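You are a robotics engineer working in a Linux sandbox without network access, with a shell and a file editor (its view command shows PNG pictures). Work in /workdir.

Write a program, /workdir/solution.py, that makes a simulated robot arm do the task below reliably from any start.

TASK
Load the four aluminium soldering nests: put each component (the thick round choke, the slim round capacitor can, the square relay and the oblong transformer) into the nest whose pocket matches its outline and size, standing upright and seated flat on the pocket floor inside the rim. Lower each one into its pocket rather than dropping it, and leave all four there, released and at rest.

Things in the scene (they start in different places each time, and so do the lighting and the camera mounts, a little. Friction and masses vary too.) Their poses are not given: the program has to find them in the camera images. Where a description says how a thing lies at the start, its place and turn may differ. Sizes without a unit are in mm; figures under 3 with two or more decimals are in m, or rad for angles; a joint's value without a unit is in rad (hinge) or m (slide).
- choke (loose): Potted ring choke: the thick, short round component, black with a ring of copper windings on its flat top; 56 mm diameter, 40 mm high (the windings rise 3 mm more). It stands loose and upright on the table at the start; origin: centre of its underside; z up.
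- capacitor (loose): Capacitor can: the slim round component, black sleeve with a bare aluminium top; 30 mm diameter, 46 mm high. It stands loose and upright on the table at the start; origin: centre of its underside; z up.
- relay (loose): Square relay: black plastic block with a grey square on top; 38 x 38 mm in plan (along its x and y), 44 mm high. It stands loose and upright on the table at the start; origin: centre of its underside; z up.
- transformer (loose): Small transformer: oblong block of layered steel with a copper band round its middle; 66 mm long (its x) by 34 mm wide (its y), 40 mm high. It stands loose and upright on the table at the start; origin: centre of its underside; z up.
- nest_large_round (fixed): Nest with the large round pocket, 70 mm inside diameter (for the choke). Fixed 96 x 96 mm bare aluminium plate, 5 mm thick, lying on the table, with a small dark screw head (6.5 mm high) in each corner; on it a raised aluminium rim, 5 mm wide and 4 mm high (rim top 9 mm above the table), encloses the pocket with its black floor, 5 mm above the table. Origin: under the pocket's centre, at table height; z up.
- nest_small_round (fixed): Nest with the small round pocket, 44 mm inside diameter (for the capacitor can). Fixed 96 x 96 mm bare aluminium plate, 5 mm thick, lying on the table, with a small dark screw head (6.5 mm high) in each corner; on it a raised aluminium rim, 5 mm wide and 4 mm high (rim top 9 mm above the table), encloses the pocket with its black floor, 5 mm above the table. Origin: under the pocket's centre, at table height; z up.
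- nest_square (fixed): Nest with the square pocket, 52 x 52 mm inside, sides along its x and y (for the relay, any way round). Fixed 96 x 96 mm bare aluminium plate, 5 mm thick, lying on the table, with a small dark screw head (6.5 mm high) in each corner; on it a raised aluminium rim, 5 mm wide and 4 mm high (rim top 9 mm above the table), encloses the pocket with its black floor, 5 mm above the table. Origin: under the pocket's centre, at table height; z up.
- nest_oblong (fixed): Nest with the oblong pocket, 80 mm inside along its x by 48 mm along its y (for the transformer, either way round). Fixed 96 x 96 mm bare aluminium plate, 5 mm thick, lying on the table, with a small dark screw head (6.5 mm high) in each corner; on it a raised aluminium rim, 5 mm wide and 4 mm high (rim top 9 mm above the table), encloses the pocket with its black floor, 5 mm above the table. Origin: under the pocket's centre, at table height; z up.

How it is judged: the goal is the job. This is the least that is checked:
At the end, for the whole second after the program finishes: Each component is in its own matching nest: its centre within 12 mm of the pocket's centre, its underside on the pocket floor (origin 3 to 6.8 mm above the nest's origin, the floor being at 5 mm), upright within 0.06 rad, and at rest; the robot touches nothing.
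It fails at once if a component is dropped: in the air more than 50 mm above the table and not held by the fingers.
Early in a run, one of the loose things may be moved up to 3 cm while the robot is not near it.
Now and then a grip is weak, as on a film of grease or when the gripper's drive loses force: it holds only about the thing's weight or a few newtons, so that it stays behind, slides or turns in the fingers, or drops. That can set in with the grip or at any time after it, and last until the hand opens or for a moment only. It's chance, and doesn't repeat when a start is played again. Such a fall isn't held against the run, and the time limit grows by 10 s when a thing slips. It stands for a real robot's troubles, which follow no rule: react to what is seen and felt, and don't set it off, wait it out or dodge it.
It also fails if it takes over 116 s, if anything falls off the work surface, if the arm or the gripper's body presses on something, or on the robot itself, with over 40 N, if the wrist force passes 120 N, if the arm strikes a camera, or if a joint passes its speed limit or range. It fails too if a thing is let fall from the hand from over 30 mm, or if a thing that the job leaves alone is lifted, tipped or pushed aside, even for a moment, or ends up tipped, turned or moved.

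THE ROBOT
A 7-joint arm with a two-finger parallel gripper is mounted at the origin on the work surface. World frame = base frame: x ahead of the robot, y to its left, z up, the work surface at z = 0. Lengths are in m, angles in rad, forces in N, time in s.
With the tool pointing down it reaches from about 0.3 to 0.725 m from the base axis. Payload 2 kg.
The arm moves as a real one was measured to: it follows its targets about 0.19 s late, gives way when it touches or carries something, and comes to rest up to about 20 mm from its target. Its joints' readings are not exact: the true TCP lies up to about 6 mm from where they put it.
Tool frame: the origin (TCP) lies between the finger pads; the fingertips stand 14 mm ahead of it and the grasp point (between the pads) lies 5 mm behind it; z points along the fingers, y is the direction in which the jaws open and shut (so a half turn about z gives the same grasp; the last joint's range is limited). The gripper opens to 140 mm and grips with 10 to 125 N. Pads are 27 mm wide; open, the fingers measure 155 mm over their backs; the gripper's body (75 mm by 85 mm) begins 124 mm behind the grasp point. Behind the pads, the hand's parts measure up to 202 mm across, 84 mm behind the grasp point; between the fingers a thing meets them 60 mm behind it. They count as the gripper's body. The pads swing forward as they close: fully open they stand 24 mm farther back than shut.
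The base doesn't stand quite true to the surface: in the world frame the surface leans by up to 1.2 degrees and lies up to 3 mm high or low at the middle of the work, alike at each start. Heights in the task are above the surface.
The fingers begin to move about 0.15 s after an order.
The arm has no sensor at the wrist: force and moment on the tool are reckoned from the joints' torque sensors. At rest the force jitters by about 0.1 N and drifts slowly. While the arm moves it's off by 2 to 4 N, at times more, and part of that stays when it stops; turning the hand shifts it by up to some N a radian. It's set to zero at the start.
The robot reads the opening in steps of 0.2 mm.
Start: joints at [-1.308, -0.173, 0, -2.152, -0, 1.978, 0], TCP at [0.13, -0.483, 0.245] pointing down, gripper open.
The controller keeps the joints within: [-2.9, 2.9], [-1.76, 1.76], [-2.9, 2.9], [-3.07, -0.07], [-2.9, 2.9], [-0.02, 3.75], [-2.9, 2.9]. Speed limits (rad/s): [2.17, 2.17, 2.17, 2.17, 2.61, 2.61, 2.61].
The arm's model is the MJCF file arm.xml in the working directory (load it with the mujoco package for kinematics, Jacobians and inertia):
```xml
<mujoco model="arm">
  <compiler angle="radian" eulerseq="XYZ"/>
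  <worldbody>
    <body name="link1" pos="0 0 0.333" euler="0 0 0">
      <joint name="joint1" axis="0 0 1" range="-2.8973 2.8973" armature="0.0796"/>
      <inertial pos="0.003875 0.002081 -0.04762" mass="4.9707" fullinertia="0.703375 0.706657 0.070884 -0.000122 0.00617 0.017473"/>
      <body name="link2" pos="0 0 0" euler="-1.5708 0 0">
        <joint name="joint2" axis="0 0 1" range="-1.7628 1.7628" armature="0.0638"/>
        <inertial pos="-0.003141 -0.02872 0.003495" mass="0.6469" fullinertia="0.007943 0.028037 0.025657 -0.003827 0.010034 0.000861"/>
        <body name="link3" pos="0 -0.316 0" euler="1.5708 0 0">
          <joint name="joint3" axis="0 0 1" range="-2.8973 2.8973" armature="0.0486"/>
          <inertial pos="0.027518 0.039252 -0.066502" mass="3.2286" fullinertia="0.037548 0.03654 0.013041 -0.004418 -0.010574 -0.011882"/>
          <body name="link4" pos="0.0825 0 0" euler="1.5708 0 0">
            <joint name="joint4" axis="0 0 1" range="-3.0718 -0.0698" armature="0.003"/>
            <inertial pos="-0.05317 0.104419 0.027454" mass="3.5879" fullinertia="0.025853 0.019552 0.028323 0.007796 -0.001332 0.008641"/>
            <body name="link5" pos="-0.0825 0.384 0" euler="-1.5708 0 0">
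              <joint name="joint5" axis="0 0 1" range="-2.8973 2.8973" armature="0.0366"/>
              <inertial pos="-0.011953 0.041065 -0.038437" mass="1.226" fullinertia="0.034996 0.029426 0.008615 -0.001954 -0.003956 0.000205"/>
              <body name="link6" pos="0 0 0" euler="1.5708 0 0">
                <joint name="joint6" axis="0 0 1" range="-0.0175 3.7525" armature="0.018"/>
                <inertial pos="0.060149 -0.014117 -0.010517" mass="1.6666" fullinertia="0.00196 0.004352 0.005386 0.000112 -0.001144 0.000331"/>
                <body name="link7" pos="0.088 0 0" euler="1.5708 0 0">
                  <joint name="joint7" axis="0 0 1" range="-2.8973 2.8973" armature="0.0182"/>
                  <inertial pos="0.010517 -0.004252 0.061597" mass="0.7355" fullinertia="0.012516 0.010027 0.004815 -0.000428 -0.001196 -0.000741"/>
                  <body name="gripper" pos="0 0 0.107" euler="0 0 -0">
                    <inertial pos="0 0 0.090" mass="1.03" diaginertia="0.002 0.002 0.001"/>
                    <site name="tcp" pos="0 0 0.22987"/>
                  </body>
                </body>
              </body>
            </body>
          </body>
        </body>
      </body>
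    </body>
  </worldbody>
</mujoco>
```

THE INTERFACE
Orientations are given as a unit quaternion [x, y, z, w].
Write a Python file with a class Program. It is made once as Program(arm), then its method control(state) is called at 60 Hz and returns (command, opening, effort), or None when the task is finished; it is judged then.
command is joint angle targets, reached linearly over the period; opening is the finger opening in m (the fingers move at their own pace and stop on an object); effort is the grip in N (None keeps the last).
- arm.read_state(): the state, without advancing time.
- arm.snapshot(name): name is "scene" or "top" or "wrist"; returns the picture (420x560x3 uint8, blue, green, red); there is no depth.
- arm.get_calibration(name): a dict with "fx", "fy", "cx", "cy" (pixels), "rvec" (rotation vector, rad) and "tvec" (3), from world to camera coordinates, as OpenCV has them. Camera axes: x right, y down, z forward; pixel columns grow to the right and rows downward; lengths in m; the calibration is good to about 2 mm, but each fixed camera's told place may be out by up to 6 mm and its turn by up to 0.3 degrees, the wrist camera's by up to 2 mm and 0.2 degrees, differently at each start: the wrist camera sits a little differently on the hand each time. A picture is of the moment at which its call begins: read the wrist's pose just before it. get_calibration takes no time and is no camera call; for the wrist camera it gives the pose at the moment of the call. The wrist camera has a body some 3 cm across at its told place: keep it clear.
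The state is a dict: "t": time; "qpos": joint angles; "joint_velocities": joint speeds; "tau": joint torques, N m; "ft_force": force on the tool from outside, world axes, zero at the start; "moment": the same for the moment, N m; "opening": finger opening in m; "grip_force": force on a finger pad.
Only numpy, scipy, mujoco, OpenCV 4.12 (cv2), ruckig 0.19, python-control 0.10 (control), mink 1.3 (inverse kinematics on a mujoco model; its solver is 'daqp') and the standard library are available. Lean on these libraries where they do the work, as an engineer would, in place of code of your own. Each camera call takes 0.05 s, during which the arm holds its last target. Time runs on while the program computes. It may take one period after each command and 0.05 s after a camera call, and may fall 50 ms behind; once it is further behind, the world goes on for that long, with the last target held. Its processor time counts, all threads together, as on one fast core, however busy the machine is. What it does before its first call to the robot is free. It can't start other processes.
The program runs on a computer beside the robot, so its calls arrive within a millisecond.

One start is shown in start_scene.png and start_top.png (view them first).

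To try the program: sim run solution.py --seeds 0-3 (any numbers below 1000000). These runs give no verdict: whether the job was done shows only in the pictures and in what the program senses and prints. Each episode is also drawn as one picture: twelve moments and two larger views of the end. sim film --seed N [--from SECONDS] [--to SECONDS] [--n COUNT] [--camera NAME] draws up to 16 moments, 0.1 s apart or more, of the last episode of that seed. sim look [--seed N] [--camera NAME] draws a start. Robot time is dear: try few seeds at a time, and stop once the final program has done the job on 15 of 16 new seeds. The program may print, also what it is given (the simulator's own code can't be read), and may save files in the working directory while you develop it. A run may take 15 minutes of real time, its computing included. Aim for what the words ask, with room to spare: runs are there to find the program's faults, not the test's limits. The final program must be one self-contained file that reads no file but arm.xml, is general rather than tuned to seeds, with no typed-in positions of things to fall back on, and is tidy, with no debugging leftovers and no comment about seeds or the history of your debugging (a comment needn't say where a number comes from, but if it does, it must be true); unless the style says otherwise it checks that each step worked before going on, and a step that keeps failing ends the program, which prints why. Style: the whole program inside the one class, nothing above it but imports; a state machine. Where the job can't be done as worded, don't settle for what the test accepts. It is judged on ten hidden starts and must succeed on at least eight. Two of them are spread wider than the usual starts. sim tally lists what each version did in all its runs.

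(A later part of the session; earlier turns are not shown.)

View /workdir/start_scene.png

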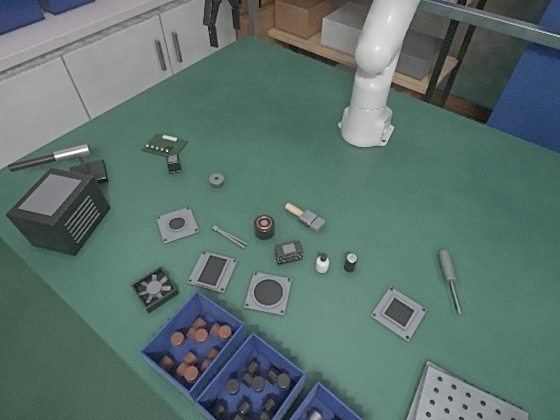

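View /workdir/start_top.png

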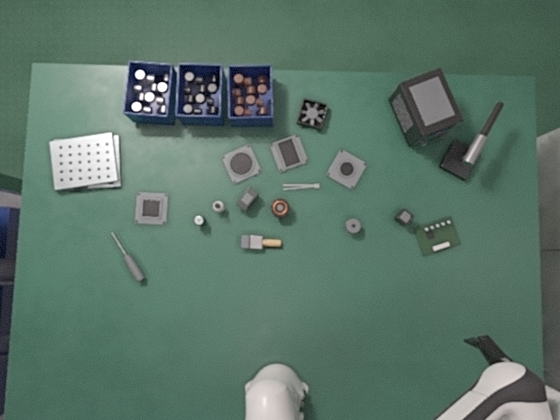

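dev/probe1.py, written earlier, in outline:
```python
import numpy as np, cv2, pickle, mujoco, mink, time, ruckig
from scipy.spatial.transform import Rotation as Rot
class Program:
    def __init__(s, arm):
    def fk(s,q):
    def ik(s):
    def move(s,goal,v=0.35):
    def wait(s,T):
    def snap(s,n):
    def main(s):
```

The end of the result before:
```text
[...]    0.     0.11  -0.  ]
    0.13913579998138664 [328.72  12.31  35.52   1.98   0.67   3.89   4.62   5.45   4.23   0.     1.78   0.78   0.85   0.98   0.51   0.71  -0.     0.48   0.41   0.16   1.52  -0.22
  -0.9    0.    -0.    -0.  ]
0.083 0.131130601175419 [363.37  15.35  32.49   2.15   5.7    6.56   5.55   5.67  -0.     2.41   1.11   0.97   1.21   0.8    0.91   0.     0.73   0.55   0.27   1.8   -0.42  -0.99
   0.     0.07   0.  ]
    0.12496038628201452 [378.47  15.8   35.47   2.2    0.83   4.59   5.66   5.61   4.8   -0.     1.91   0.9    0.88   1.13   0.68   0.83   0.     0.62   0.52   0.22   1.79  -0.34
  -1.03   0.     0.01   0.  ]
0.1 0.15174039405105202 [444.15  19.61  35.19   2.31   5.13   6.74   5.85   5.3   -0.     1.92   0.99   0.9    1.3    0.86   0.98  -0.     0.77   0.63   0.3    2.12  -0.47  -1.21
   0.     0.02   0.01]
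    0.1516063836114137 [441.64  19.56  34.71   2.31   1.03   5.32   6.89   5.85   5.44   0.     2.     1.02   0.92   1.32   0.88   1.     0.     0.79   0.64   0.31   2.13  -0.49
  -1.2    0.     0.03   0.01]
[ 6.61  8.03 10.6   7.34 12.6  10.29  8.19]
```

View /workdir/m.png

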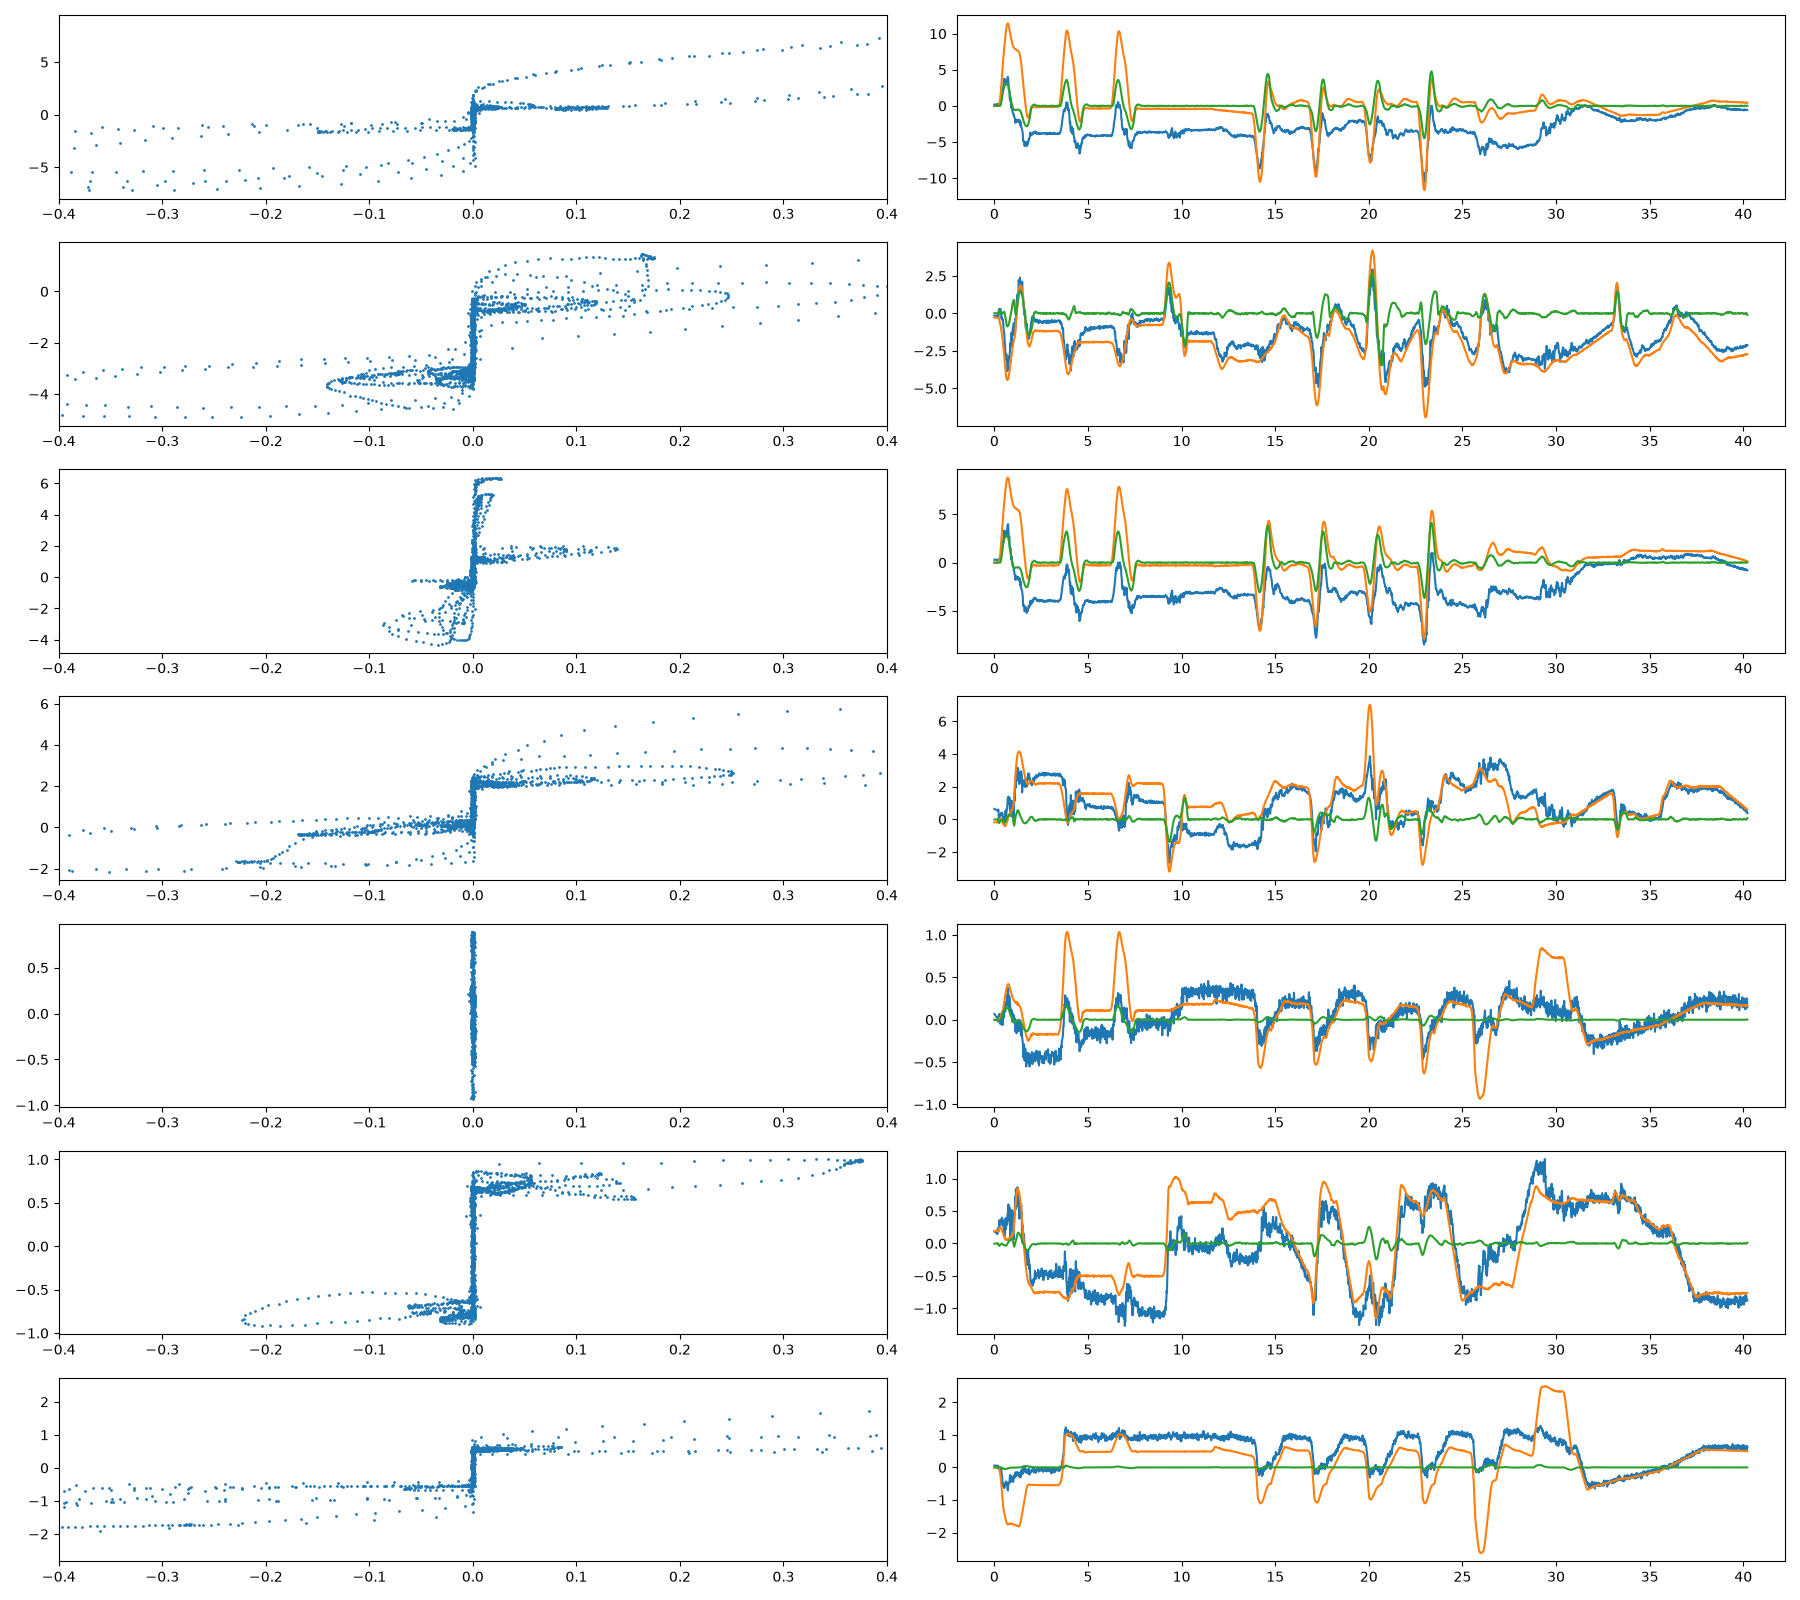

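```bash
cd /workdir; cat > dev/surr.py <<'E'
import pickle,numpy as np,mujoco
class Surr:
    def __init__(s,q0,fs=1,bias=(0.27,1.8,-0.42,-0.99,0,0.07,0),delay=0.088):
        m=s.m=mujoco.MjModel.from_xml_path('arm.xml');m.opt.timestep=1/600;m.opt.gravity[:]=0;m.opt.noslip_iterations=5
        m.dof_frictionloss[:]=fs*np.array([1.0,1.22,.82,.93,.8,.74,.56]);m.dof_damping[:]=[5.5,6.6,5.6,5.5,3,2.2,1.07]
        m.dof_solimp[:,:2]=.99
        s.d=mujoco.MjData(m);s.d.qpos[:]=q0;s.bias=np.array(bias);s.buf=[np.array(q0)]*int(delay*600);s.last=np.array(q0);mujoco.mj_forward(m,s.d)
    def step(s,c):
        m,d=s.m,s.d;J=np.zeros((6,7))
        for i in range(10):
            s.buf.append(s.last+(c-s.last)*(i+1)/10);r=s.buf.pop(0)
            mujoco.mj_jac(m,d,J[:3],J[3:],d.body('gripper').xpos,8)
            K=J.T*[400,400,400,16,16,16]@J+np.diag([40,30,50,25,35,25,10]);D=J.T*[34,34,34,2.2,2.2,2.2]@J
            d.qfrc_applied[:]=K@(r-d.qpos)-D@d.qvel+s.bias+d.qfrc_bias;mujoco.mj_step(m,d)
        s.last=c.copy()
    def state(s): return dict(t=s.d.time,qpos=s.d.qpos.copy(),joint_velocities=s.d.qvel+np.random.randn(7)*1e-3)
if __name__=='__main__':
    l,p=pickle.load(open('data/probe1.pk','rb'))
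    A={k:np.array([x[k] for x in l]) for k in l[0]}
    t=np.arange(A['t'][0],A['t'][-1],1/60);I=lambda X,tt:np.stack([np.interp(tt,A['t'],X[:,j]) for j in range(7)],1)
    q=I(A['qpos'],t);c=I(A['cmd'],t)
    for dl in (.06,.07,.08,.09):
        S=Surr(q[0],delay=dl);Q=[]
        for x in c: Q.append(S.d.qpos.copy());S.step(x)
        print(dl,(np.array(Q)-q).std(0)*1e3,(np.array(Q)-q).mean(0)*1e3)
    import cv2
    m=S.m;d=S.d
    for x in p:
        if x['name']!='wrist':continue
        d.qpos[:]=x['st']['qpos'];mujoco.mj_kinematics(m,d);R=d.site_xmat[0].reshape(3,3);c=x['cal']
        Rc=cv2.Rodrigues(np.array(c['rvec'],float))[0]; pc=-Rc.T@np.array(c['tvec']);print(np.round(R.T@(pc-d.site_xpos[0])*1e3,2))
E
python dev/surr.py
cat > dev/pl2.py <<'E'
import pickle,cv2,numpy as np
l,p=pickle.load(open('data/probe1.pk','rb'))
W=[x['img'] for x in p]
def g(i):
    f=cv2.GaussianBlur(i.astype(np.float32),(0,0),0.8);b,g,r=cv2.split(f)
    return np.hstack([np.clip((g-(r+b)/2)*5+60,0,255),np.clip((g-r)/(g+15)*600+60,0,255),np.clip((b-r)/(g+15)*600+100,0,255)]).astype(np.uint8)
cv2.imwrite('m.png',np.vstack([g(W[i]) for i in (0,3,4,12)]))
E
python dev/pl2.py
```

View /workdir/m.png

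```text
0.06 [2.87072241 2.63163642 0.85393913 2.94945198 0.01779082 1.28717108
 4.40494833] [-0.48251554 -0.50150877  0.50718992  0.38085096  0.01424158 -0.17370618
 -0.12621105]
0.07 [1.42589238 1.86410614 0.84607716 1.91143568 0.01778175 0.98580274
 1.70391937] [-0.73549364 -0.55889899  0.50678115  0.4086662   0.01423578 -0.26147452
 -0.35263156]
0.08 [1.81264354 1.58960256 0.87818206 1.47557068 0.01777299 0.9546068
 3.0411505 ] [-0.98847209 -0.61626022  0.50637138  0.43649162  0.01426542 -0.34924088
 -0.57907029]
0.09 [3.46375758 2.0206333  0.94613436 2.06708004 0.01776494 1.21477115
 6.20002654] [-1.24145169 -0.67360034  0.50595825  0.46420481  0.01446966 -0.43700757
 -0.80557964]
[ -78.35    6.05 -210.23]
[ -78.35    6.06 -210.24]
[ -78.35    6.05 -210.24]
[ -78.35    6.05 -210.23]
[ -78.35    6.06 -210.23]
[ -78.35    6.06 -210.23]
[ -78.35    6.06 -210.23]
[ -78.35    6.05 -210.24]
[ -78.35    6.05 -210.24]
[ -78.35    6.05 -210.23]
[ -78.35    6.05 -210.23]
[ -78.35    6.05 -210.23]
[ -78.35    6.05 -210.23]
[ -78.35    6.05 -210.23]
[ -78.35    6.06 -210.24]
[ -78.35    6.06 -210.23]
```

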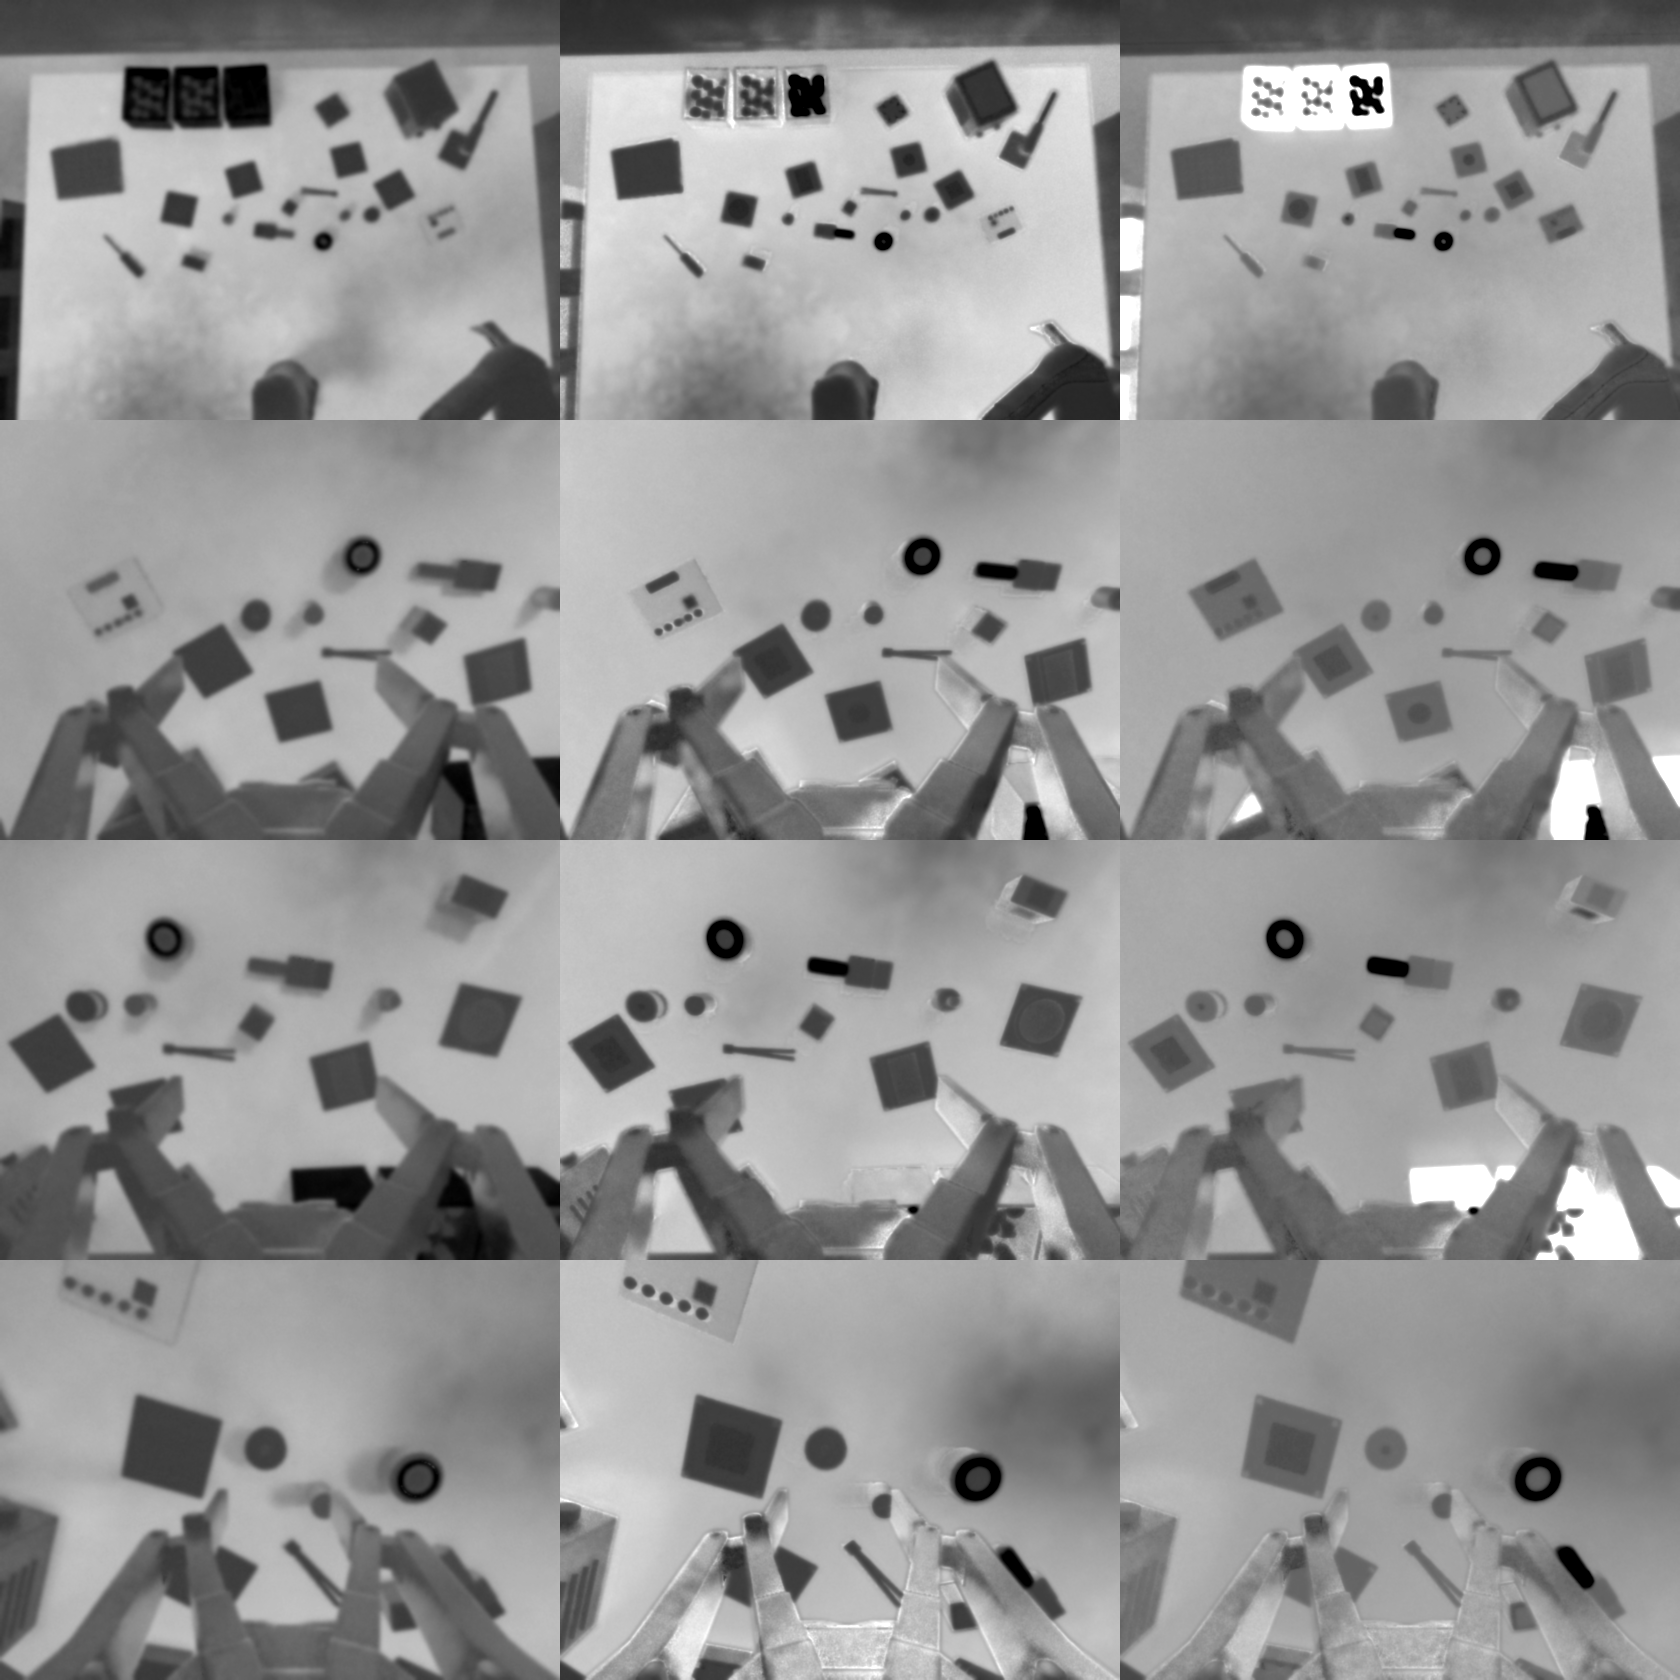

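```bash
cd /workdir; cat > dev/tune.py <<'E'
import sys;sys.path.insert(0,'dev')
import numpy as np,mujoco,pickle
from surr import Surr
from probe1 import Program as B
from multiprocessing import Pool
class A:
    def __init__(s,S):s.S=S
    def read_state(s):return s.S.state()
class P(B):
    def main(s):
        s.marks=[]
        for g,v in [([0.5,-0.25,0.25,0],.35),([0.55,0,0.25,0],.35),([0.5,0.25,0.11,0.6],.35),([0.51,0.245,0.11,0.6],.1),([0.51,0.245,0.03,0.6],.1),([0.51,0.245,0.06,0.6],.1),([0.65,0.0,0.06,-.6],.25),([0.653,0.002,0.06,-.6],.1),([0.653,0.002,0.03,-.6],.04),([0.653,0.002,0.11,-.6],.2),([0.4,-0.2,0.11,-.9],.35),([0.4,-0.2,0.03,-.9],.1)]:
            yield from s.move(g,v); yield from s.wait(.35); s.marks.append(len(s.log)); yield from s.wait(.3)
    def control(s,st):
        try: next(s.g)
        except StopIteration: return None
        G,KI,FF,E0,KD=s.par
        q=s.ik();h=s.hist;h.append(q);v=(h[-1]-h[-2])*60;a=(h[-1]-2*h[-2]+h[-3])*3600
        m,d=s.m,s.d;d.qpos[:]=h[-2];mujoco.mj_forward(m,d);J=np.zeros((6,7));mujoco.mj_jac(m,d,J[:3],J[3:],d.body('gripper').xpos,8)
        K=J.T*[400,400,400,16,16,16]@J+np.diag([40,30,50,25,35,25,10]);D=J.T*[34,34,34,2.2,2.2,2.2]@J+np.diag([5.5,6.6,5.6,5.5,3,2.2,1.07])
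        Ma=np.zeros(7);mujoco.mj_mulM(m,d,Ma,a)
        e=h[-7]-st['qpos'];ev=(h[-6]-h[-8])*30-st['joint_velocities']
        F=np.array([1.0,1.22,.82,.93,.8,.74,.56])
        s.off+=KI/60*K@np.clip(e,-.005,.005)
        tau=Ma+D@v+FF*F*np.tanh(v/.01+e/E0)+s.off-np.array([0.27,1.8,-0.42,-0.99,0,0.07,0])
        s.log.append(s.fk(st['qpos'])[0]-s.fk(h[-7])[0])
        return h[-2]+np.linalg.solve(K,tau)+G*e+KD*ev,0,0
def run(a):
    par,fs,bs,dl=a
    S=Surr([-1.308,-0.173,0,-2.152,0,1.978,0],fs,bs*np.array((0.27,1.8,-0.42,-0.99,0,0.07,0)),dl);p=P(A(S));p.par=par
    while (c:=p.control(S.state())) is not None:S.step(c[0])
    L=np.linalg.norm(p.log,axis=1)*1e3
    return L[60:].max(),L[p.marks].mean(),L[p.marks].max(),np.array(p.log)
if __name__=='__main__':
    cases=[(1,1,.073),(1.3,.5,.073),(.75,1.4,.073),(1,1,.095)]
    with Pool(4) as pl:
      for par in [(0,0,.9,1,0),(0,1,.9,.01,0),(0,1,.8,.005,0),(.5,1,.8,.005,.05),(.5,2,.8,.008,.05),(1,2,.8,.008,.1),(1,2,.7,.004,.1),(1,3,.8,.008,.15),(1.5,3,.8,.008,.2),(.5,2,.7,.004,.1),(.5,1,.7,.003,.1)]:
        print(par,*[np.round(r[:3],1) for r in pl.map(run,[(par,*c) for c in cases])])
E
OMP_NUM_THREADS=1 python dev/tune.py
```

```text
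(0, 0, 0.9, 1, 0) [2.1 1.2 1.8] [6.8 4.6 6.8] [3.6 2.6 3.1] [12.3  1.2  1.8]
(0, 1, 0.9, 0.01, 0) [3.9 1.3 2.5] [6.5 3.8 5.5] [1.9 0.6 1.1] [14.   2.2  4.2]
(0, 1, 0.8, 0.005, 0) [4.5 1.7 2.6] [7.1 3.7 5.9] [2.2 0.6 0.9] [14.8  2.5  4.1]
(0.5, 1, 0.8, 0.005, 0.05) [2.8 1.2 1.9] [5.  2.5 3.6] [1.3 0.4 0.7] [9.4 1.6 2.3]
(0.5, 2, 0.8, 0.008, 0.05) [3. 1. 2.] [5.3 2.2 3.5] [1.5 0.4 0.7] [7.6 1.8 3. ]
(1, 2, 0.8, 0.008, 0.1) [2.1 0.8 1.3] [4.1 1.6 2.2] [1.  0.3 0.6] [7.  1.2 1.9]
(1, 2, 0.7, 0.004, 0.1) [2.5 0.9 1.7] [4.6 1.7 2.6] [1.5 0.5 0.7] [7.8 1.3 2. ]
(1, 3, 0.8, 0.008, 0.15) [4.2 0.9 1.8] [4.5 1.4 2.1] [6.9 0.7 3.1] [1645.8  490.  1074.3]
(1.5, 3, 0.8, 0.008, 0.2) [1679.3  822.4 1237.8] [1692.3  851.8 1456.6] [1686.3  912.1 1322.7] [1683.   754.9 1372.4]
(0.5, 2, 0.7, 0.004, 0.1) [3.  1.2 2.1] [5.5 2.4 3.9] [1.7 0.6 1. ] [9.  1.7 2.7]
(0.5, 1, 0.7, 0.003, 0.1) [2.8 1.4 2.1] [4.8 2.6 3.9] [1.8 0.7 1. ] [9.3 1.7 2.6]
```

```bash
cd /workdir; sed -i 's/+KD\*ev,0,0/+KD*np.array([1,1,1,1,0,0,0])*ev,0,0/; s/for par in \[.*\]:/for par in [(1,2,.85,.008,.05),(1,2,.85,.008,.08),(1,2,.85,.008,.11),(1,3,.85,.008,.08),(1.3,2,.85,.012,.08)]:/' dev/tune.py; OMP_NUM_THREADS=1 python dev/tune.py
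cat > dev/meas.py <<'E'
import pickle,cv2,numpy as np
l,p=pickle.load(open('data/probe1.pk','rb'))
W=[x for x in p if x['name']=='wrist'][1:]
def rect(x,u,v,z):
    c=x['cal'];R=cv2.Rodrigues(np.array(c['rvec'],float))[0];t=np.array(c['tvec']);K=np.array([[c['fx'],0,c['cx']],[0,c['fy'],c['cy']],[0,0,1]])
    H=K@np.c_[R[:,0],R[:,1],R[:,2]*z+t];w=np.linalg.solve(H,[u,v,1]);w/=w[2];print(w)
    A=np.array([[.0002,0,w[0]-.04],[0,.0002,w[1]-.04],[0,0,1]])
    im=cv2.warpPerspective(x['img'],H@A,(400,400),flags=cv2.INTER_CUBIC|cv2.WARP_INVERSE_MAP)
    for k in range(0,400,50): im[k,::4]=im[::4,k]=(0,255,255)
    return im
T=[rect(W[i],u,v,z) for i,u,v,z in [(11,198,190,.041),(11,265,268,.046),(11,355,108,.044),(3,295,91,.04)]]
cv2.imwrite('m.png',np.hstack(T))
E
python dev/meas.py
```

View /workdir/m.png

```text
(1, 2, 0.85, 0.008, 0.05) [2.5 0.7 1.7] [4.8 1.5 2.4] [1.  0.3 0.4] [5.7 1.4 2.1]
(1, 2, 0.85, 0.008, 0.08) [2.4 0.7 1.4] [4.9 1.5 2. ] [1.1 0.3 0.5] [6.1 1.3 2.1]
(1, 2, 0.85, 0.008, 0.11) [2.3 0.7 1.3] [4.8 1.4 2. ] [1.1 0.3 0.6] [6.4 1.4 2.3]
(1, 3, 0.85, 0.008, 0.08) [2.5 0.7 1.6] [4.8 1.3 2.6] [1.4 0.3 0.5] [6.2 1.6 2.6]
(1.3, 2, 0.85, 0.012, 0.08) [2.3 0.6 1.2] [4.7 1.3 1.8] [1.2 0.3 0.5] [5.5 1.2 1.9]
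[ 0.4157657  -0.14539506  1.        ]
[ 0.50176222 -0.19406203  1.        ]
[ 0.52127194 -0.02638945  1.        ]
[0.37224637 0.26031138 1.        ]
```

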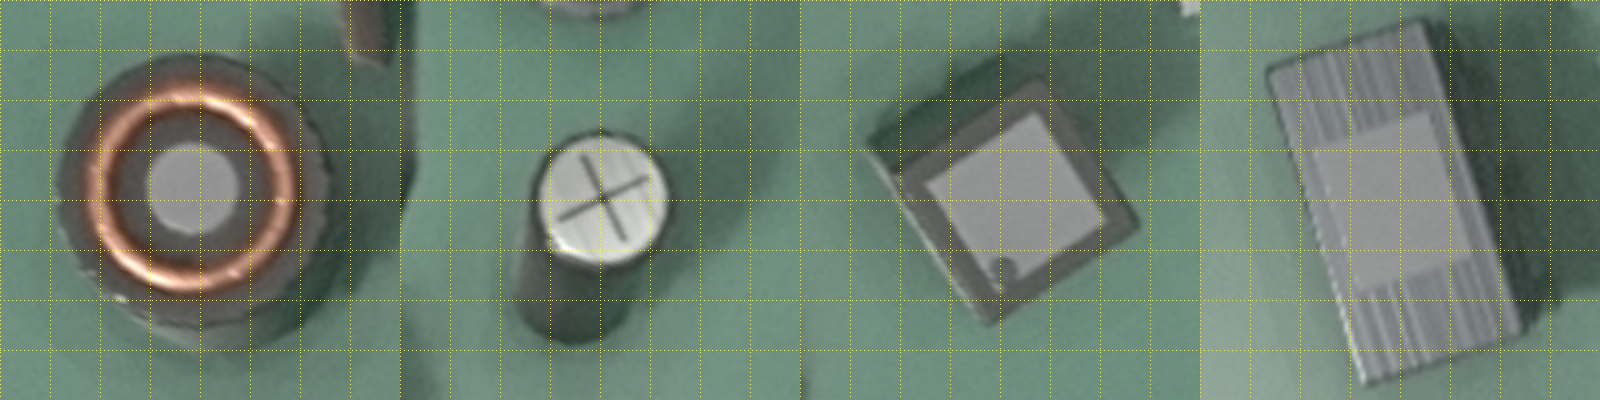

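```bash
cd /workdir; cat > solution.py <<'E'
import cv2
import mink
import mujoco
import numpy as np
import ruckig
from scipy import ndimage
from scipy.spatial.transform import Rotation


class Program:
    """Loads four components into their soldering nests, guided by the wrist camera.

    A state machine: each state is a generator that yields once per control period and
    returns the name of the next state. A pose is [x, y, z, yaw]: of the downward-pointing
    TCP for the hand, of the origin for a component or a nest.
    """

    DT = 1 / 60
    MAX_TRIES = 5

    # size: plan (x, y); turn: the yaw that maps the outline onto itself, 0 if round;
    # marks: brightness edges on the top as (x size, y size, round, height, sign), where
    # sign is +1 if the inside is the brighter side.
    PARTS = {
        "choke": dict(size=(0.056, 0.056), height=0.040, turn=0, nest="nest_large_round",
                      marks=[(0.018, 0.018, True, 0.0405, 1), (0.034, 0.034, True, 0.042, -1),
                             (0.042, 0.042, True, 0.042, 1)]),
        "transformer": dict(size=(0.066, 0.034), height=0.040, turn=np.pi, nest="nest_oblong",
                            marks=[]),
        "relay": dict(size=(0.038, 0.038), height=0.044, turn=np.pi / 2, nest="nest_square",
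                      marks=[(0.026, 0.026, False, 0.044, 1)]),
        "capacitor": dict(size=(0.030, 0.030), height=0.046, turn=0, nest="nest_small_round",
                          marks=[(0.026, 0.026, True, 0.046, 1)]),
    }
    POCKETS = {
        "nest_large_round": dict(size=(0.070, 0.070), round=True, turn=np.pi / 2),
        "nest_small_round": dict(size=(0.044, 0.044), round=True, turn=np.pi / 2),
        "nest_square": dict(size=(0.052, 0.052), round=False, turn=np.pi / 2),
        "nest_oblong": dict(size=(0.080, 0.048), round=False, turn=np.pi),
    }
    PLATE = 0.096
    FLOOR = 0.005
    RIM = 0.009

    # The arm's servo, fitted to recorded motion: stiffness and damping in joint space and
    # at the flange, joint friction, steady torque error, and dead time in periods.
    JOINT_K = np.array([40, 30, 50, 25, 35, 25, 10.0])
    JOINT_D = np.array([5.5, 6.6, 5.6, 5.5, 3.0, 2.2, 1.07])
    FLANGE_K = np.array([400, 400, 400, 16, 16, 16.0])
    FLANGE_D = np.array([34, 34, 34, 2.2, 2.2, 2.2])
    FRICTION = np.array([1.0, 1.22, 0.82, 0.93, 0.8, 0.74, 0.56])
    TORQUE_BIAS = np.array([0.27, 1.8, -0.42, -0.99, 0.0, 0.07, 0.0])
    DEAD_TIME = 6
    EXTRA_DAMPING = np.array([0.08, 0.08, 0.08, 0.08, 0, 0, 0])

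    # The hand.
    WIDE_OPEN = 0.14
    EFFORT = 45.0
    FINGERTIP = 0.014
    GRASP_HEIGHT = 0.027
    HOVER_HEIGHT = 0.105

    # The survey: an arc of viewpoints, and the mapped patch of table in front of the base.
    SURVEY_BEARINGS = (-0.72, -0.24, 0.24, 0.72)
    SURVEY_RADIUS = 0.60
    SURVEY_HEIGHT = 0.29
    MAP_LOW = np.array([0.10, -0.66])
    MAP_HIGH = np.array([0.86, 0.66])
    CELL = 0.004
    LAYER = 0.006
    LAYERS = 26
    REACH = (0.28, 0.76)

    def __init__(self, arm):
        self.arm = arm
        self.model = mujoco.MjModel.from_xml_path("arm.xml")
        self.data = mujoco.MjData(self.model)
        self.ik = mink.Configuration(self.model)
        self.tool_task = mink.FrameTask("tcp", "site", 1.0, 0.5, lm_damping=1e-3)
        self.elbow_task = mink.PostureTask(self.model, [0, 0, 0.05, 0, 0, 0, 0])
        self.elbow_task.set_target(np.zeros(7))
        self.shapes = {name: self.build_shape(name) for name in (*self.PARTS, *self.POCKETS)}

        self.sensed = arm.read_state()
        self.ik.update(self.sensed["qpos"])
        self.references = [self.ik.q.copy()] * (self.DEAD_TIME + 2)
        self.torque_trim = np.zeros(7)
        self.trimming = True
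        self.target = self.hand_pose()
        self.opening = self.WIDE_OPEN

        self.poses = {}
        self.clutter = None
        self.loaded = set()
        self.tries = dict.fromkeys(("survey", *self.PARTS), 0)
        self.part = None
        self.grasp_yaw = None
        self.place_yaw = None
        self.gap = None
        self.in_hand = None

        self.states = {
            "survey": self.survey, "choose": self.choose, "approach": self.approach,
            "grasp": self.grasp, "lift": self.lift, "carry": self.carry, "align": self.align,
            "lower": self.lower, "release": self.release, "verify": self.verify,
            "put_back": self.put_back,
        }
        self.state = "survey"
        self.activity = self.survey()

    def control(self, state):
        self.sensed = state
        while True:
            try:
                next(self.activity)
                return self.servo(), self.opening, self.EFFORT
            except StopIteration as transition:
                self.state = transition.value
                if self.state in ("done", "failed"):
                    return None
                self.activity = self.states[self.state]()

    def report(self, message):
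        print(f"[{self.sensed['t']:5.1f} s] {self.state}: {message}")

    # ------------------------------------------------------------------ states
#STATES
    # ------------------------------------------------------------------ planning
#PLANNING
    # ------------------------------------------------------------------ motion

    def servo(self):
        """Joint command for self.target: servo-model feed-forward plus joint feedback."""
        turn = mink.SO3.from_matrix(self.tool_rotation(self.target[3]))
        self.tool_task.set_target(mink.SE3.from_rotation_and_translation(turn, self.target[:3]))
        for _ in range(2):
            step = mink.solve_ik(self.ik, [self.tool_task, self.elbow_task], self.DT, "daqp", 1e-6)
            self.ik.integrate_inplace(step, self.DT)
        refs = self.references = self.references[1:] + [self.ik.q.copy()]
        speed = (refs[-1] - refs[-2]) / self.DT
        acceleration = (refs[-1] - 2 * refs[-2] + refs[-3]) / self.DT ** 2
        error = refs[1] - self.sensed["qpos"]
        speed_error = (refs[2] - refs[0]) / (2 * self.DT) - self.sensed["joint_velocities"]

        self.data.qpos[:] = refs[-2]
        mujoco.mj_forward(self.model, self.data)
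        jacobian, inertial = np.zeros((6, 7)), np.zeros(7)
        mujoco.mj_jacBody(self.model, self.data, jacobian[:3], jacobian[3:],
                          self.model.body("gripper").id)
        mujoco.mj_mulM(self.model, self.data, inertial, acceleration)
        stiffness = jacobian.T * self.FLANGE_K @ jacobian + np.diag(self.JOINT_K)
        damping = jacobian.T * self.FLANGE_D @ jacobian + np.diag(self.JOINT_D)

        if self.trimming:
            self.torque_trim += 2.0 * self.DT * stiffness @ np.clip(error, -0.005, 0.005)
            self.torque_trim = np.clip(self.torque_trim, -4.0, 4.0)
        friction = 0.85 * self.FRICTION * np.tanh(speed / 0.01 + error / 0.008)
        torque = inertial + damping @ speed + friction + self.torque_trim - self.TORQUE_BIAS
        command = (refs[-2] + np.linalg.solve(stiffness, torque) + error
                   + self.EXTRA_DAMPING * speed_error)
        return np.clip(command, *self.model.jnt_range.T)

    def tcp_frame(self):
        self.data.qpos[:] = self.sensed["qpos"]
        mujoco.mj_kinematics(self.model, self.data)
        site = self.data.site("tcp")
        return site.xpos.copy(), site.xmat.reshape(3, 3).copy()

    def hand_pose(self):
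        position, rotation = self.tcp_frame()
        return np.r_[position, np.arctan2(rotation[1, 0], rotation[0, 0])]

    def follow(self, path, speed, interrupt=None):
        """Run along path(s), s from 0 to 1. Returns False if interrupt() braked it early."""
        samples = path(np.linspace(0, 1, 21))
        steps = np.diff(samples, axis=0) * 20
        length = max(np.linalg.norm(steps[:, :3], axis=1).max(), 1e-4)
        swing = max(np.abs(steps[:, 3]).max(), 1e-4)
        timing, now, then = ruckig.Ruckig(1, self.DT), ruckig.InputParameter(1), ruckig.OutputParameter(1)
        now.current_position, now.target_position = [0.0], [1.0]
        now.max_velocity = [min(speed / length, 1.1 / swing)]
        now.max_acceleration = [min(0.8 / length, 3.0 / swing)]
        now.max_jerk = [min(5.0 / length, 18.0 / swing)]
        completed, result = True, ruckig.Result.Working
        while result == ruckig.Result.Working:
            if completed and interrupt and interrupt():
                completed = False
                now.control_interface = ruckig.ControlInterface.Velocity
            result = timing.update(now, then)
            then.pass_to_input(now)
            self.target = path(np.array(then.new_position))[0]
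            yield
        return completed

    def move(self, goal, speed=0.3, interrupt=None):
        return (yield from self.follow(self.curve(self.target, goal), speed, interrupt))

    def move_to_height(self, z, speed=0.2, interrupt=None):
        goal = np.r_[self.target[:2], z, self.target[3]]
        return (yield from self.move(goal, speed, interrupt))

    def wait(self, seconds, until=None):
        end = self.sensed["t"] + seconds
        while self.sensed["t"] < end and not (until and until()):
            yield

    def settle(self, tolerance=0.003):
        """Wait until the arm is still and close to its target."""
        def settled():
            return (np.abs(self.sensed["joint_velocities"]).max() < 0.02
                    and np.linalg.norm((self.hand_pose() - self.target)[:3]) < tolerance)
        yield from self.wait(0.15)
        yield from self.wait(0.8, settled)

    def set_opening(self, opening):
        self.opening = opening
        yield from self.wait(1.2, lambda: abs(self.sensed["opening"] - opening) < 0.002)

    # ------------------------------------------------------------------ vision

    def look(self):
        """A wrist picture as brightness and table-greenness maps, with the fingers masked."""
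        self.sensed = self.arm.read_state()
        calibration = self.arm.get_calibration("wrist")
        picture = self.arm.snapshot("wrist").astype(np.float32)
        rotation = Rotation.from_rotvec(np.array(calibration["rvec"], float)).as_matrix()
        shift = np.array(calibration["tvec"], float)
        lens = np.array([[calibration["fx"], 0, calibration["cx"]],
                         [0, calibration["fy"], calibration["cy"]], [0, 0, 1]])
        blue, green, red = cv2.split(cv2.GaussianBlur(picture, (0, 0), 0.7))
        view = dict(projection=lens @ np.c_[rotation, shift], eye=-rotation.T @ shift,
                    light=np.log(0.114 * blue + 0.587 * green + 0.299 * red + 25),
                    green=(green - red) / (green + 15), blue=(blue - red) / (green + 15),
                    clear=np.ones(green.shape, np.float32))
        position, tool = self.tcp_frame()
        for piece in self.hand_pieces(self.sensed["opening"]):
            self.hide(view, position + piece @ tool.T)
        return view

    def hand_pieces(self, opening):
        """Convex pieces, in the tool frame, that cover the hand as the wrist camera sees it."""
        def slab(x, inner, outer, z):
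            return [(sx * x, y, z) for sx in (-1, 1) for y in (inner, outer)]
        half = opening / 2
        tip = self.FINGERTIP - self.pad_retreat(opening)
        pad = slab(0.015, half, half + 0.010, tip + 0.002) + slab(0.015, half, half + 0.016, tip - 0.068)
        links = (slab(0.020, half + 0.002, half + 0.036, tip - 0.062)
                 + slab(0.022, 0.004, 0.075, -0.135))
        pieces = [np.array(piece) * (1, side, 1) for piece in (pad, links) for side in (-1, 1)]
        return pieces + [np.array(slab(0.040, -0.07, 0.07, -0.128) + slab(0.040, -0.07, 0.07, -0.16))]

    @staticmethod
    def pad_retreat(opening):
        """How far the pads stand behind their shut position."""
        return 0.024 * (opening / 0.14) ** 2

    @staticmethod
    def project(view, points):
        pixels = points @ view["projection"][:, :3].T + view["projection"][:, 3]
        return (pixels[..., :2] / pixels[..., 2:]).astype(np.float32)

    def hide(self, view, points):
        outline = cv2.convexHull(np.round(self.project(view, points)).astype(np.int32))
        cv2.fillConvexPoly(view["clear"], outline, 0.0)

    def without(self, view, name, pose):
        """The view with a component standing at pose masked out."""
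        view = dict(view, clear=view["clear"].copy())
        rim = self.placed(self.footprint(name, 0.002), pose)
        self.hide(view, np.r_[rim, rim + (0, 0, self.PARTS[name]["height"] + 0.003)])
        return view

    @staticmethod
    def rectify(view, image, low, count, cell, z):
        """The image on a grid (rows y, columns x) in the level plane at height z."""
        grid = np.array([[cell, 0, low[0]], [0, cell, low[1]], [0, 0, z], [0, 0, 1]])
        return cv2.warpPerspective(image, view["projection"] @ grid, tuple(map(int, count)),
                                   flags=cv2.INTER_LINEAR | cv2.WARP_INVERSE_MAP)

    @staticmethod
    def contour(size_x, size_y, is_round, spacing=0.002):
        """Points and outward normals along a circle, or a rectangle less its corners."""
        if is_round:
            angles = np.linspace(0, 2 * np.pi, int(np.pi * size_x / spacing), endpoint=False)
            normals = np.c_[np.cos(angles), np.sin(angles)]
            return normals * size_x / 2, normals
        points, normals = [], []
        for normal in np.array([(1, 0), (0, 1), (-1, 0), (0, -1.0)]):
            across, along = (size_x, size_y) if normal[0] else (size_y, size_x)
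            for offset in np.linspace(-1, 1, int(along / spacing)) * (along / 2 - 0.002):
                points.append(normal * across / 2 + normal[::-1] * offset)
                normals.append(normal)
        return np.array(points), np.array(normals)

    def build_shape(self, name):
        """A thing's edges seen from above, with the change in light and green across each."""
        if name in self.PARTS:
            part = self.PARTS[name]
            edges = [(x, y, is_round, z, -sign, 0) for x, y, is_round, z, sign in part["marks"]]
            edges.append((*part["size"], not part["turn"], part["height"], 0 if edges else -1, 1))
            turn = part["turn"]
        else:
            pocket = self.POCKETS[name]
            edges = [(self.PLATE, self.PLATE, False, self.FLOOR, -0.5, 1),
                     (*pocket["size"], pocket["round"], self.RIM, 1, 0)]
            turn = pocket["turn"]
        rows = []
        for x, y, is_round, z, light, green in edges:
            points, normals = self.contour(x, y, is_round)
            rows.append(np.c_[points, np.full(len(points), z), normals,
                              np.tile((light, green), (len(points), 1))])
        rows = np.vstack(rows)
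        return dict(points=rows[:, :3], normals=rows[:, 3:5], change=rows[:, 5:], turn=turn)

    def search(self, name, views, centre, half_size, cell, count):
        """The likeliest poses in a window, by correlating edge directions over all views."""
        shape = self.shapes[name]
        margin = int(np.linalg.norm(shape["points"][:, :2], axis=1).max() / cell) + 2
        low = centre[:2] - half_size - margin * cell
        cells = np.ceil(2 * np.asarray(half_size) / cell) + np.full(2, 2 * margin + 1)
        z = centre[2] + shape["points"][:, 2].mean()
        changes, kinds = np.unique(shape["change"], axis=0, return_inverse=True)
        field, cover = 0, 0
        for view in views:
            light, green, clear = (self.rectify(view, view[key], low, cells, cell, z)
                                   for key in ("light", "green", "clear"))
            clear = cv2.erode(clear, np.ones((5, 5)))
            slopes = []
            for by_light, by_green in changes.tolist():
                blend = cv2.GaussianBlur(by_light * light + 4 * by_green * green, (0, 0), 0.7)
                dx, dy = cv2.Sobel(blend, -1, 1, 0) / 8, cv2.Sobel(blend, -1, 0, 1) / 8
                scale = clear / np.sqrt(dx * dx + dy * dy + (40 * cell) ** 2)
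                slopes += [dx * scale, dy * scale]
            field, cover = field + np.dstack(slopes), cover + clear
        field = field / np.maximum(cover, 1)[..., None]

        yaws = np.arange(0, shape["turn"] - 1e-6, np.radians(7.5)) if shape["turn"] else np.zeros(1)
        scores = []
        for yaw in yaws:
            spin = self.spin(yaw)
            column, row = (np.round(shape["points"][:, :2] @ spin.T / cell).astype(int) + margin).T
            template = np.zeros((2 * margin + 1, 2 * margin + 1, field.shape[2]), np.float32)
            for axis, component in enumerate(spin @ shape["normals"].T):
                np.add.at(template, (row, column, 2 * kinds + axis), component)
            scores.append(cv2.matchTemplate(field, template, cv2.TM_CCORR))
        best, best_yaw = np.max(scores, axis=0), yaws[np.argmax(scores, axis=0)]
        poses = []
        for _ in range(count):
            column, row = cv2.minMaxLoc(best)[3]
            poses.append(np.r_[low + (np.array([column, row]) + margin) * cell, centre[2],
                               best_yaw[row, column]])
            cv2.circle(best, (column, row), int(0.012 / cell), -1e9, -1)
        return poses

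    def fit(self, name, views, pose, z_spread, spans=(0.005, 0.003, 0.002)):
        """Refine a pose on the edges found near it; z may stray by about z_spread.

        Returns the pose and the share of the visible edge points that agree with it.
        """
        shape = self.shapes[name]
        pose, z_expected = np.array(pose, float), pose[2]
        for span in spans:
            points = self.placed(shape["points"], pose)
            normals = shape["normals"] @ self.spin(pose[3]).T
            arms = points[:, :2] - pose[:2]
            by_yaw = arms[:, 0] * normals[:, 1] - arms[:, 1] * normals[:, 0]
            rows, offsets, strengths, pixel_sizes = [], [], [], []
            for view in views:
                offset, strength, visible = self.find_edges(view, points, normals, shape["change"], span)
                rays = points - view["eye"]
                by_z = -np.sum(normals * rays[:, :2], axis=1) / rays[:, 2]
                rows.append(np.c_[normals, by_z, by_yaw][visible])
                offsets.append(offset[visible])
                strengths.append(strength[visible])
                pixel_sizes.append(-rays[visible, 2] / 290)
            rows, offsets = np.vstack(rows), np.concatenate(offsets)
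            strengths, pixel_sizes = np.concatenate(strengths), np.concatenate(pixel_sizes)
            if len(offsets) < 0.2 * len(points):
                return pose, 0.0
            trust = np.clip(strengths / 0.15, 0, 1) ** 2
            prior = np.array([1e3, 1e3, z_spread ** -2, 1.0])
            pull = np.array([0, 0, z_expected - pose[2], 0]) * prior
            step = np.zeros(4)
            for scale in (span, span / 2, span / 3, span / 4):
                weights = trust / (1 + ((rows @ step - offsets) / scale) ** 2) ** 2 / 0.001 ** 2
                step = np.linalg.solve(rows.T * weights @ rows + np.diag(prior),
                                       rows.T @ (weights * offsets) + pull)
            pose += step
        agrees = (np.abs(rows @ step - offsets) < 0.0003 + 0.8 * pixel_sizes) & (strengths > 0.08)
        return pose, agrees.mean()

    def find_edges(self, view, points, normals, change, span):
        """For each point: the offset along its normal to the best edge, and that edge's step."""
        pitch, gap = 0.00025, 4
        along = np.arange(-round(span / pitch) - gap, round(span / pitch) + gap + 1) * pitch
        lines = points[:, None] + along[:, None] * np.c_[normals, np.zeros(len(points))][:, None]
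        pixels = self.project(view, lines)
        light, green, clear = (cv2.remap(view[key], pixels, None, cv2.INTER_CUBIC)
                               for key in ("light", "green", "clear"))
        profile = change[:, :1] * light + 4 * change[:, 1:] * green
        steps = profile[:, 2 * gap:] - profile[:, :-2 * gap]
        best = steps.argmax(axis=1)
        inside = (best > 0) & (best < steps.shape[1] - 1)
        return along[gap + best], steps.max(axis=1) * inside, clear.min(axis=1) > 0.99

    def locate(self, name, views, centre, half_size, cell, z_spread):
        """The best-fitting pose in a window, and how well it fits."""
        fits = [self.fit(name, views, pose, z_spread)
                for pose in self.search(name, views, centre, half_size, cell, 3)]
        return max(fits, key=lambda fit: fit[1] - 20 * max(abs(fit[0][2] - centre[2]) - 0.012, 0))

    # ------------------------------------------------------------------ geometry

    @staticmethod
    def spin(yaw):
        return np.array([[np.cos(yaw), -np.sin(yaw)], [np.sin(yaw), np.cos(yaw)]])

    @staticmethod
    def tool_rotation(yaw):
        return Rotation.from_euler("xz", [np.pi, yaw]).as_matrix()

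    @staticmethod
    def wrap(angle, period):
        """The angle brought to within half a period of zero; 0 if there is no period."""
        return (angle + period / 2) % period - period / 2 if period else 0.0

    def placed(self, points, pose):
        return np.c_[points[:, :2] @ self.spin(pose[3]).T, points[:, 2]] + pose[:3]

    def footprint(self, name, margin=0.0):
        """Points round the underside of a component or a nest's plate, in its own frame."""
        part = self.PARTS.get(name, dict(size=(self.PLATE, self.PLATE), turn=np.pi / 2))
        half = np.array(part["size"]) / 2 + margin
        points, _ = self.contour(*2 * half, not part["turn"], 0.008)
        if part["turn"]:
            points = np.r_[points, half * [(1, 1), (1, -1), (-1, 1), (-1, -1)]]
        return np.c_[points, np.zeros(len(points))]

    @staticmethod
    def curve(start, goal, bow=0.0):
        """A path between two poses that bows sideways by the given distance at its middle."""
        start, run = np.array(start), np.array(goal) - start
        side = np.array([-run[1], run[0], 0, 0]) / max(np.hypot(*run[:2]), 1e-6)
        return lambda s: start + np.outer(s, run) + np.outer(4 * s * (1 - s) * bow, side)
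E
cat > dev/rec.py <<'E'
import sys,pickle,os,time,glob,numpy as np
src=open('/workdir/solution.py').read()
ns={};exec(compile(src,'solution.py','exec'),ns);Base=ns['Program']
class Rec:
    def __init__(s,arm):s.arm=arm;s.pics=[];s.tag=''
    def read_state(s):s.st=s.arm.read_state();return s.st
    def get_calibration(s,n):s.c=s.arm.get_calibration(n);return s.c
    def snapshot(s,n):
        i=s.arm.snapshot(n);s.pics.append(dict(name=n,cal=s.c,st=s.st,img=i,tag=s.tag));return i
E
cat > dev/probe2.py <<'E'
exec(open('/workdir/dev/rec.py').read())
class Program(Base):
    choose=approach=grasp=lift=carry=align=lower=release=verify=put_back=None
    def __init__(s,arm): s.log=[];super().__init__(Rec(arm))
    def survey(s):
        for b in s.SURVEY_BEARINGS:
            yield from s.move([.6*np.cos(b),.6*np.sin(b),.29,b],.4);yield from s.settle();s.look()
        return 'done'
    def control(s,st):
        r=super().control(st);s.sensed=st
        s.log.append(dict(st,pose=s.target.copy(),p=s.hand_pose(),trim=s.torque_trim.copy()))
        if r is None: pickle.dump((s.log,s.arm.pics),open('data/sv_%d.pk'%time.time_ns(),'wb'))
        return r
E
sim run dev/probe2.py --seeds 2-5; ls data
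```

```text
seed 2: ran (7.78 s)
  peaks (forces smoothed over 0.04 s; joint_speed as a share of its limit): {'wrist_N': 3.9, 'joint_speed': 0.34}
seed 3: ran (7.78 s)
  peaks (forces smoothed over 0.04 s; joint_speed as a share of its limit): {'wrist_N': 3.89, 'joint_speed': 0.34}
seed 4: ran (7.78 s)
  peaks (forces smoothed over 0.04 s; joint_speed as a share of its limit): {'wrist_N': 3.91, 'joint_speed': 0.34}
seed 5: ran (7.78 s)
  peaks (forces smoothed over 0.04 s; joint_speed as a share of its limit): {'wrist_N': 3.89, 'joint_speed': 0.34}
seed 2 drawn, picture: /workdir/pics/film_6_2.png
seed 3 drawn, picture: /workdir/pics/film_6_3.png
seed 4 drawn, picture: /workdir/pics/film_6_4.png
seed 5 drawn, picture: /workdir/pics/film_6_5.png
4 run
probe1.pk
sv_1799223402544652847.pk
sv_1799223402779064488.pk
sv_1799223402834628373.pk
sv_1799223402847969262.pk
```

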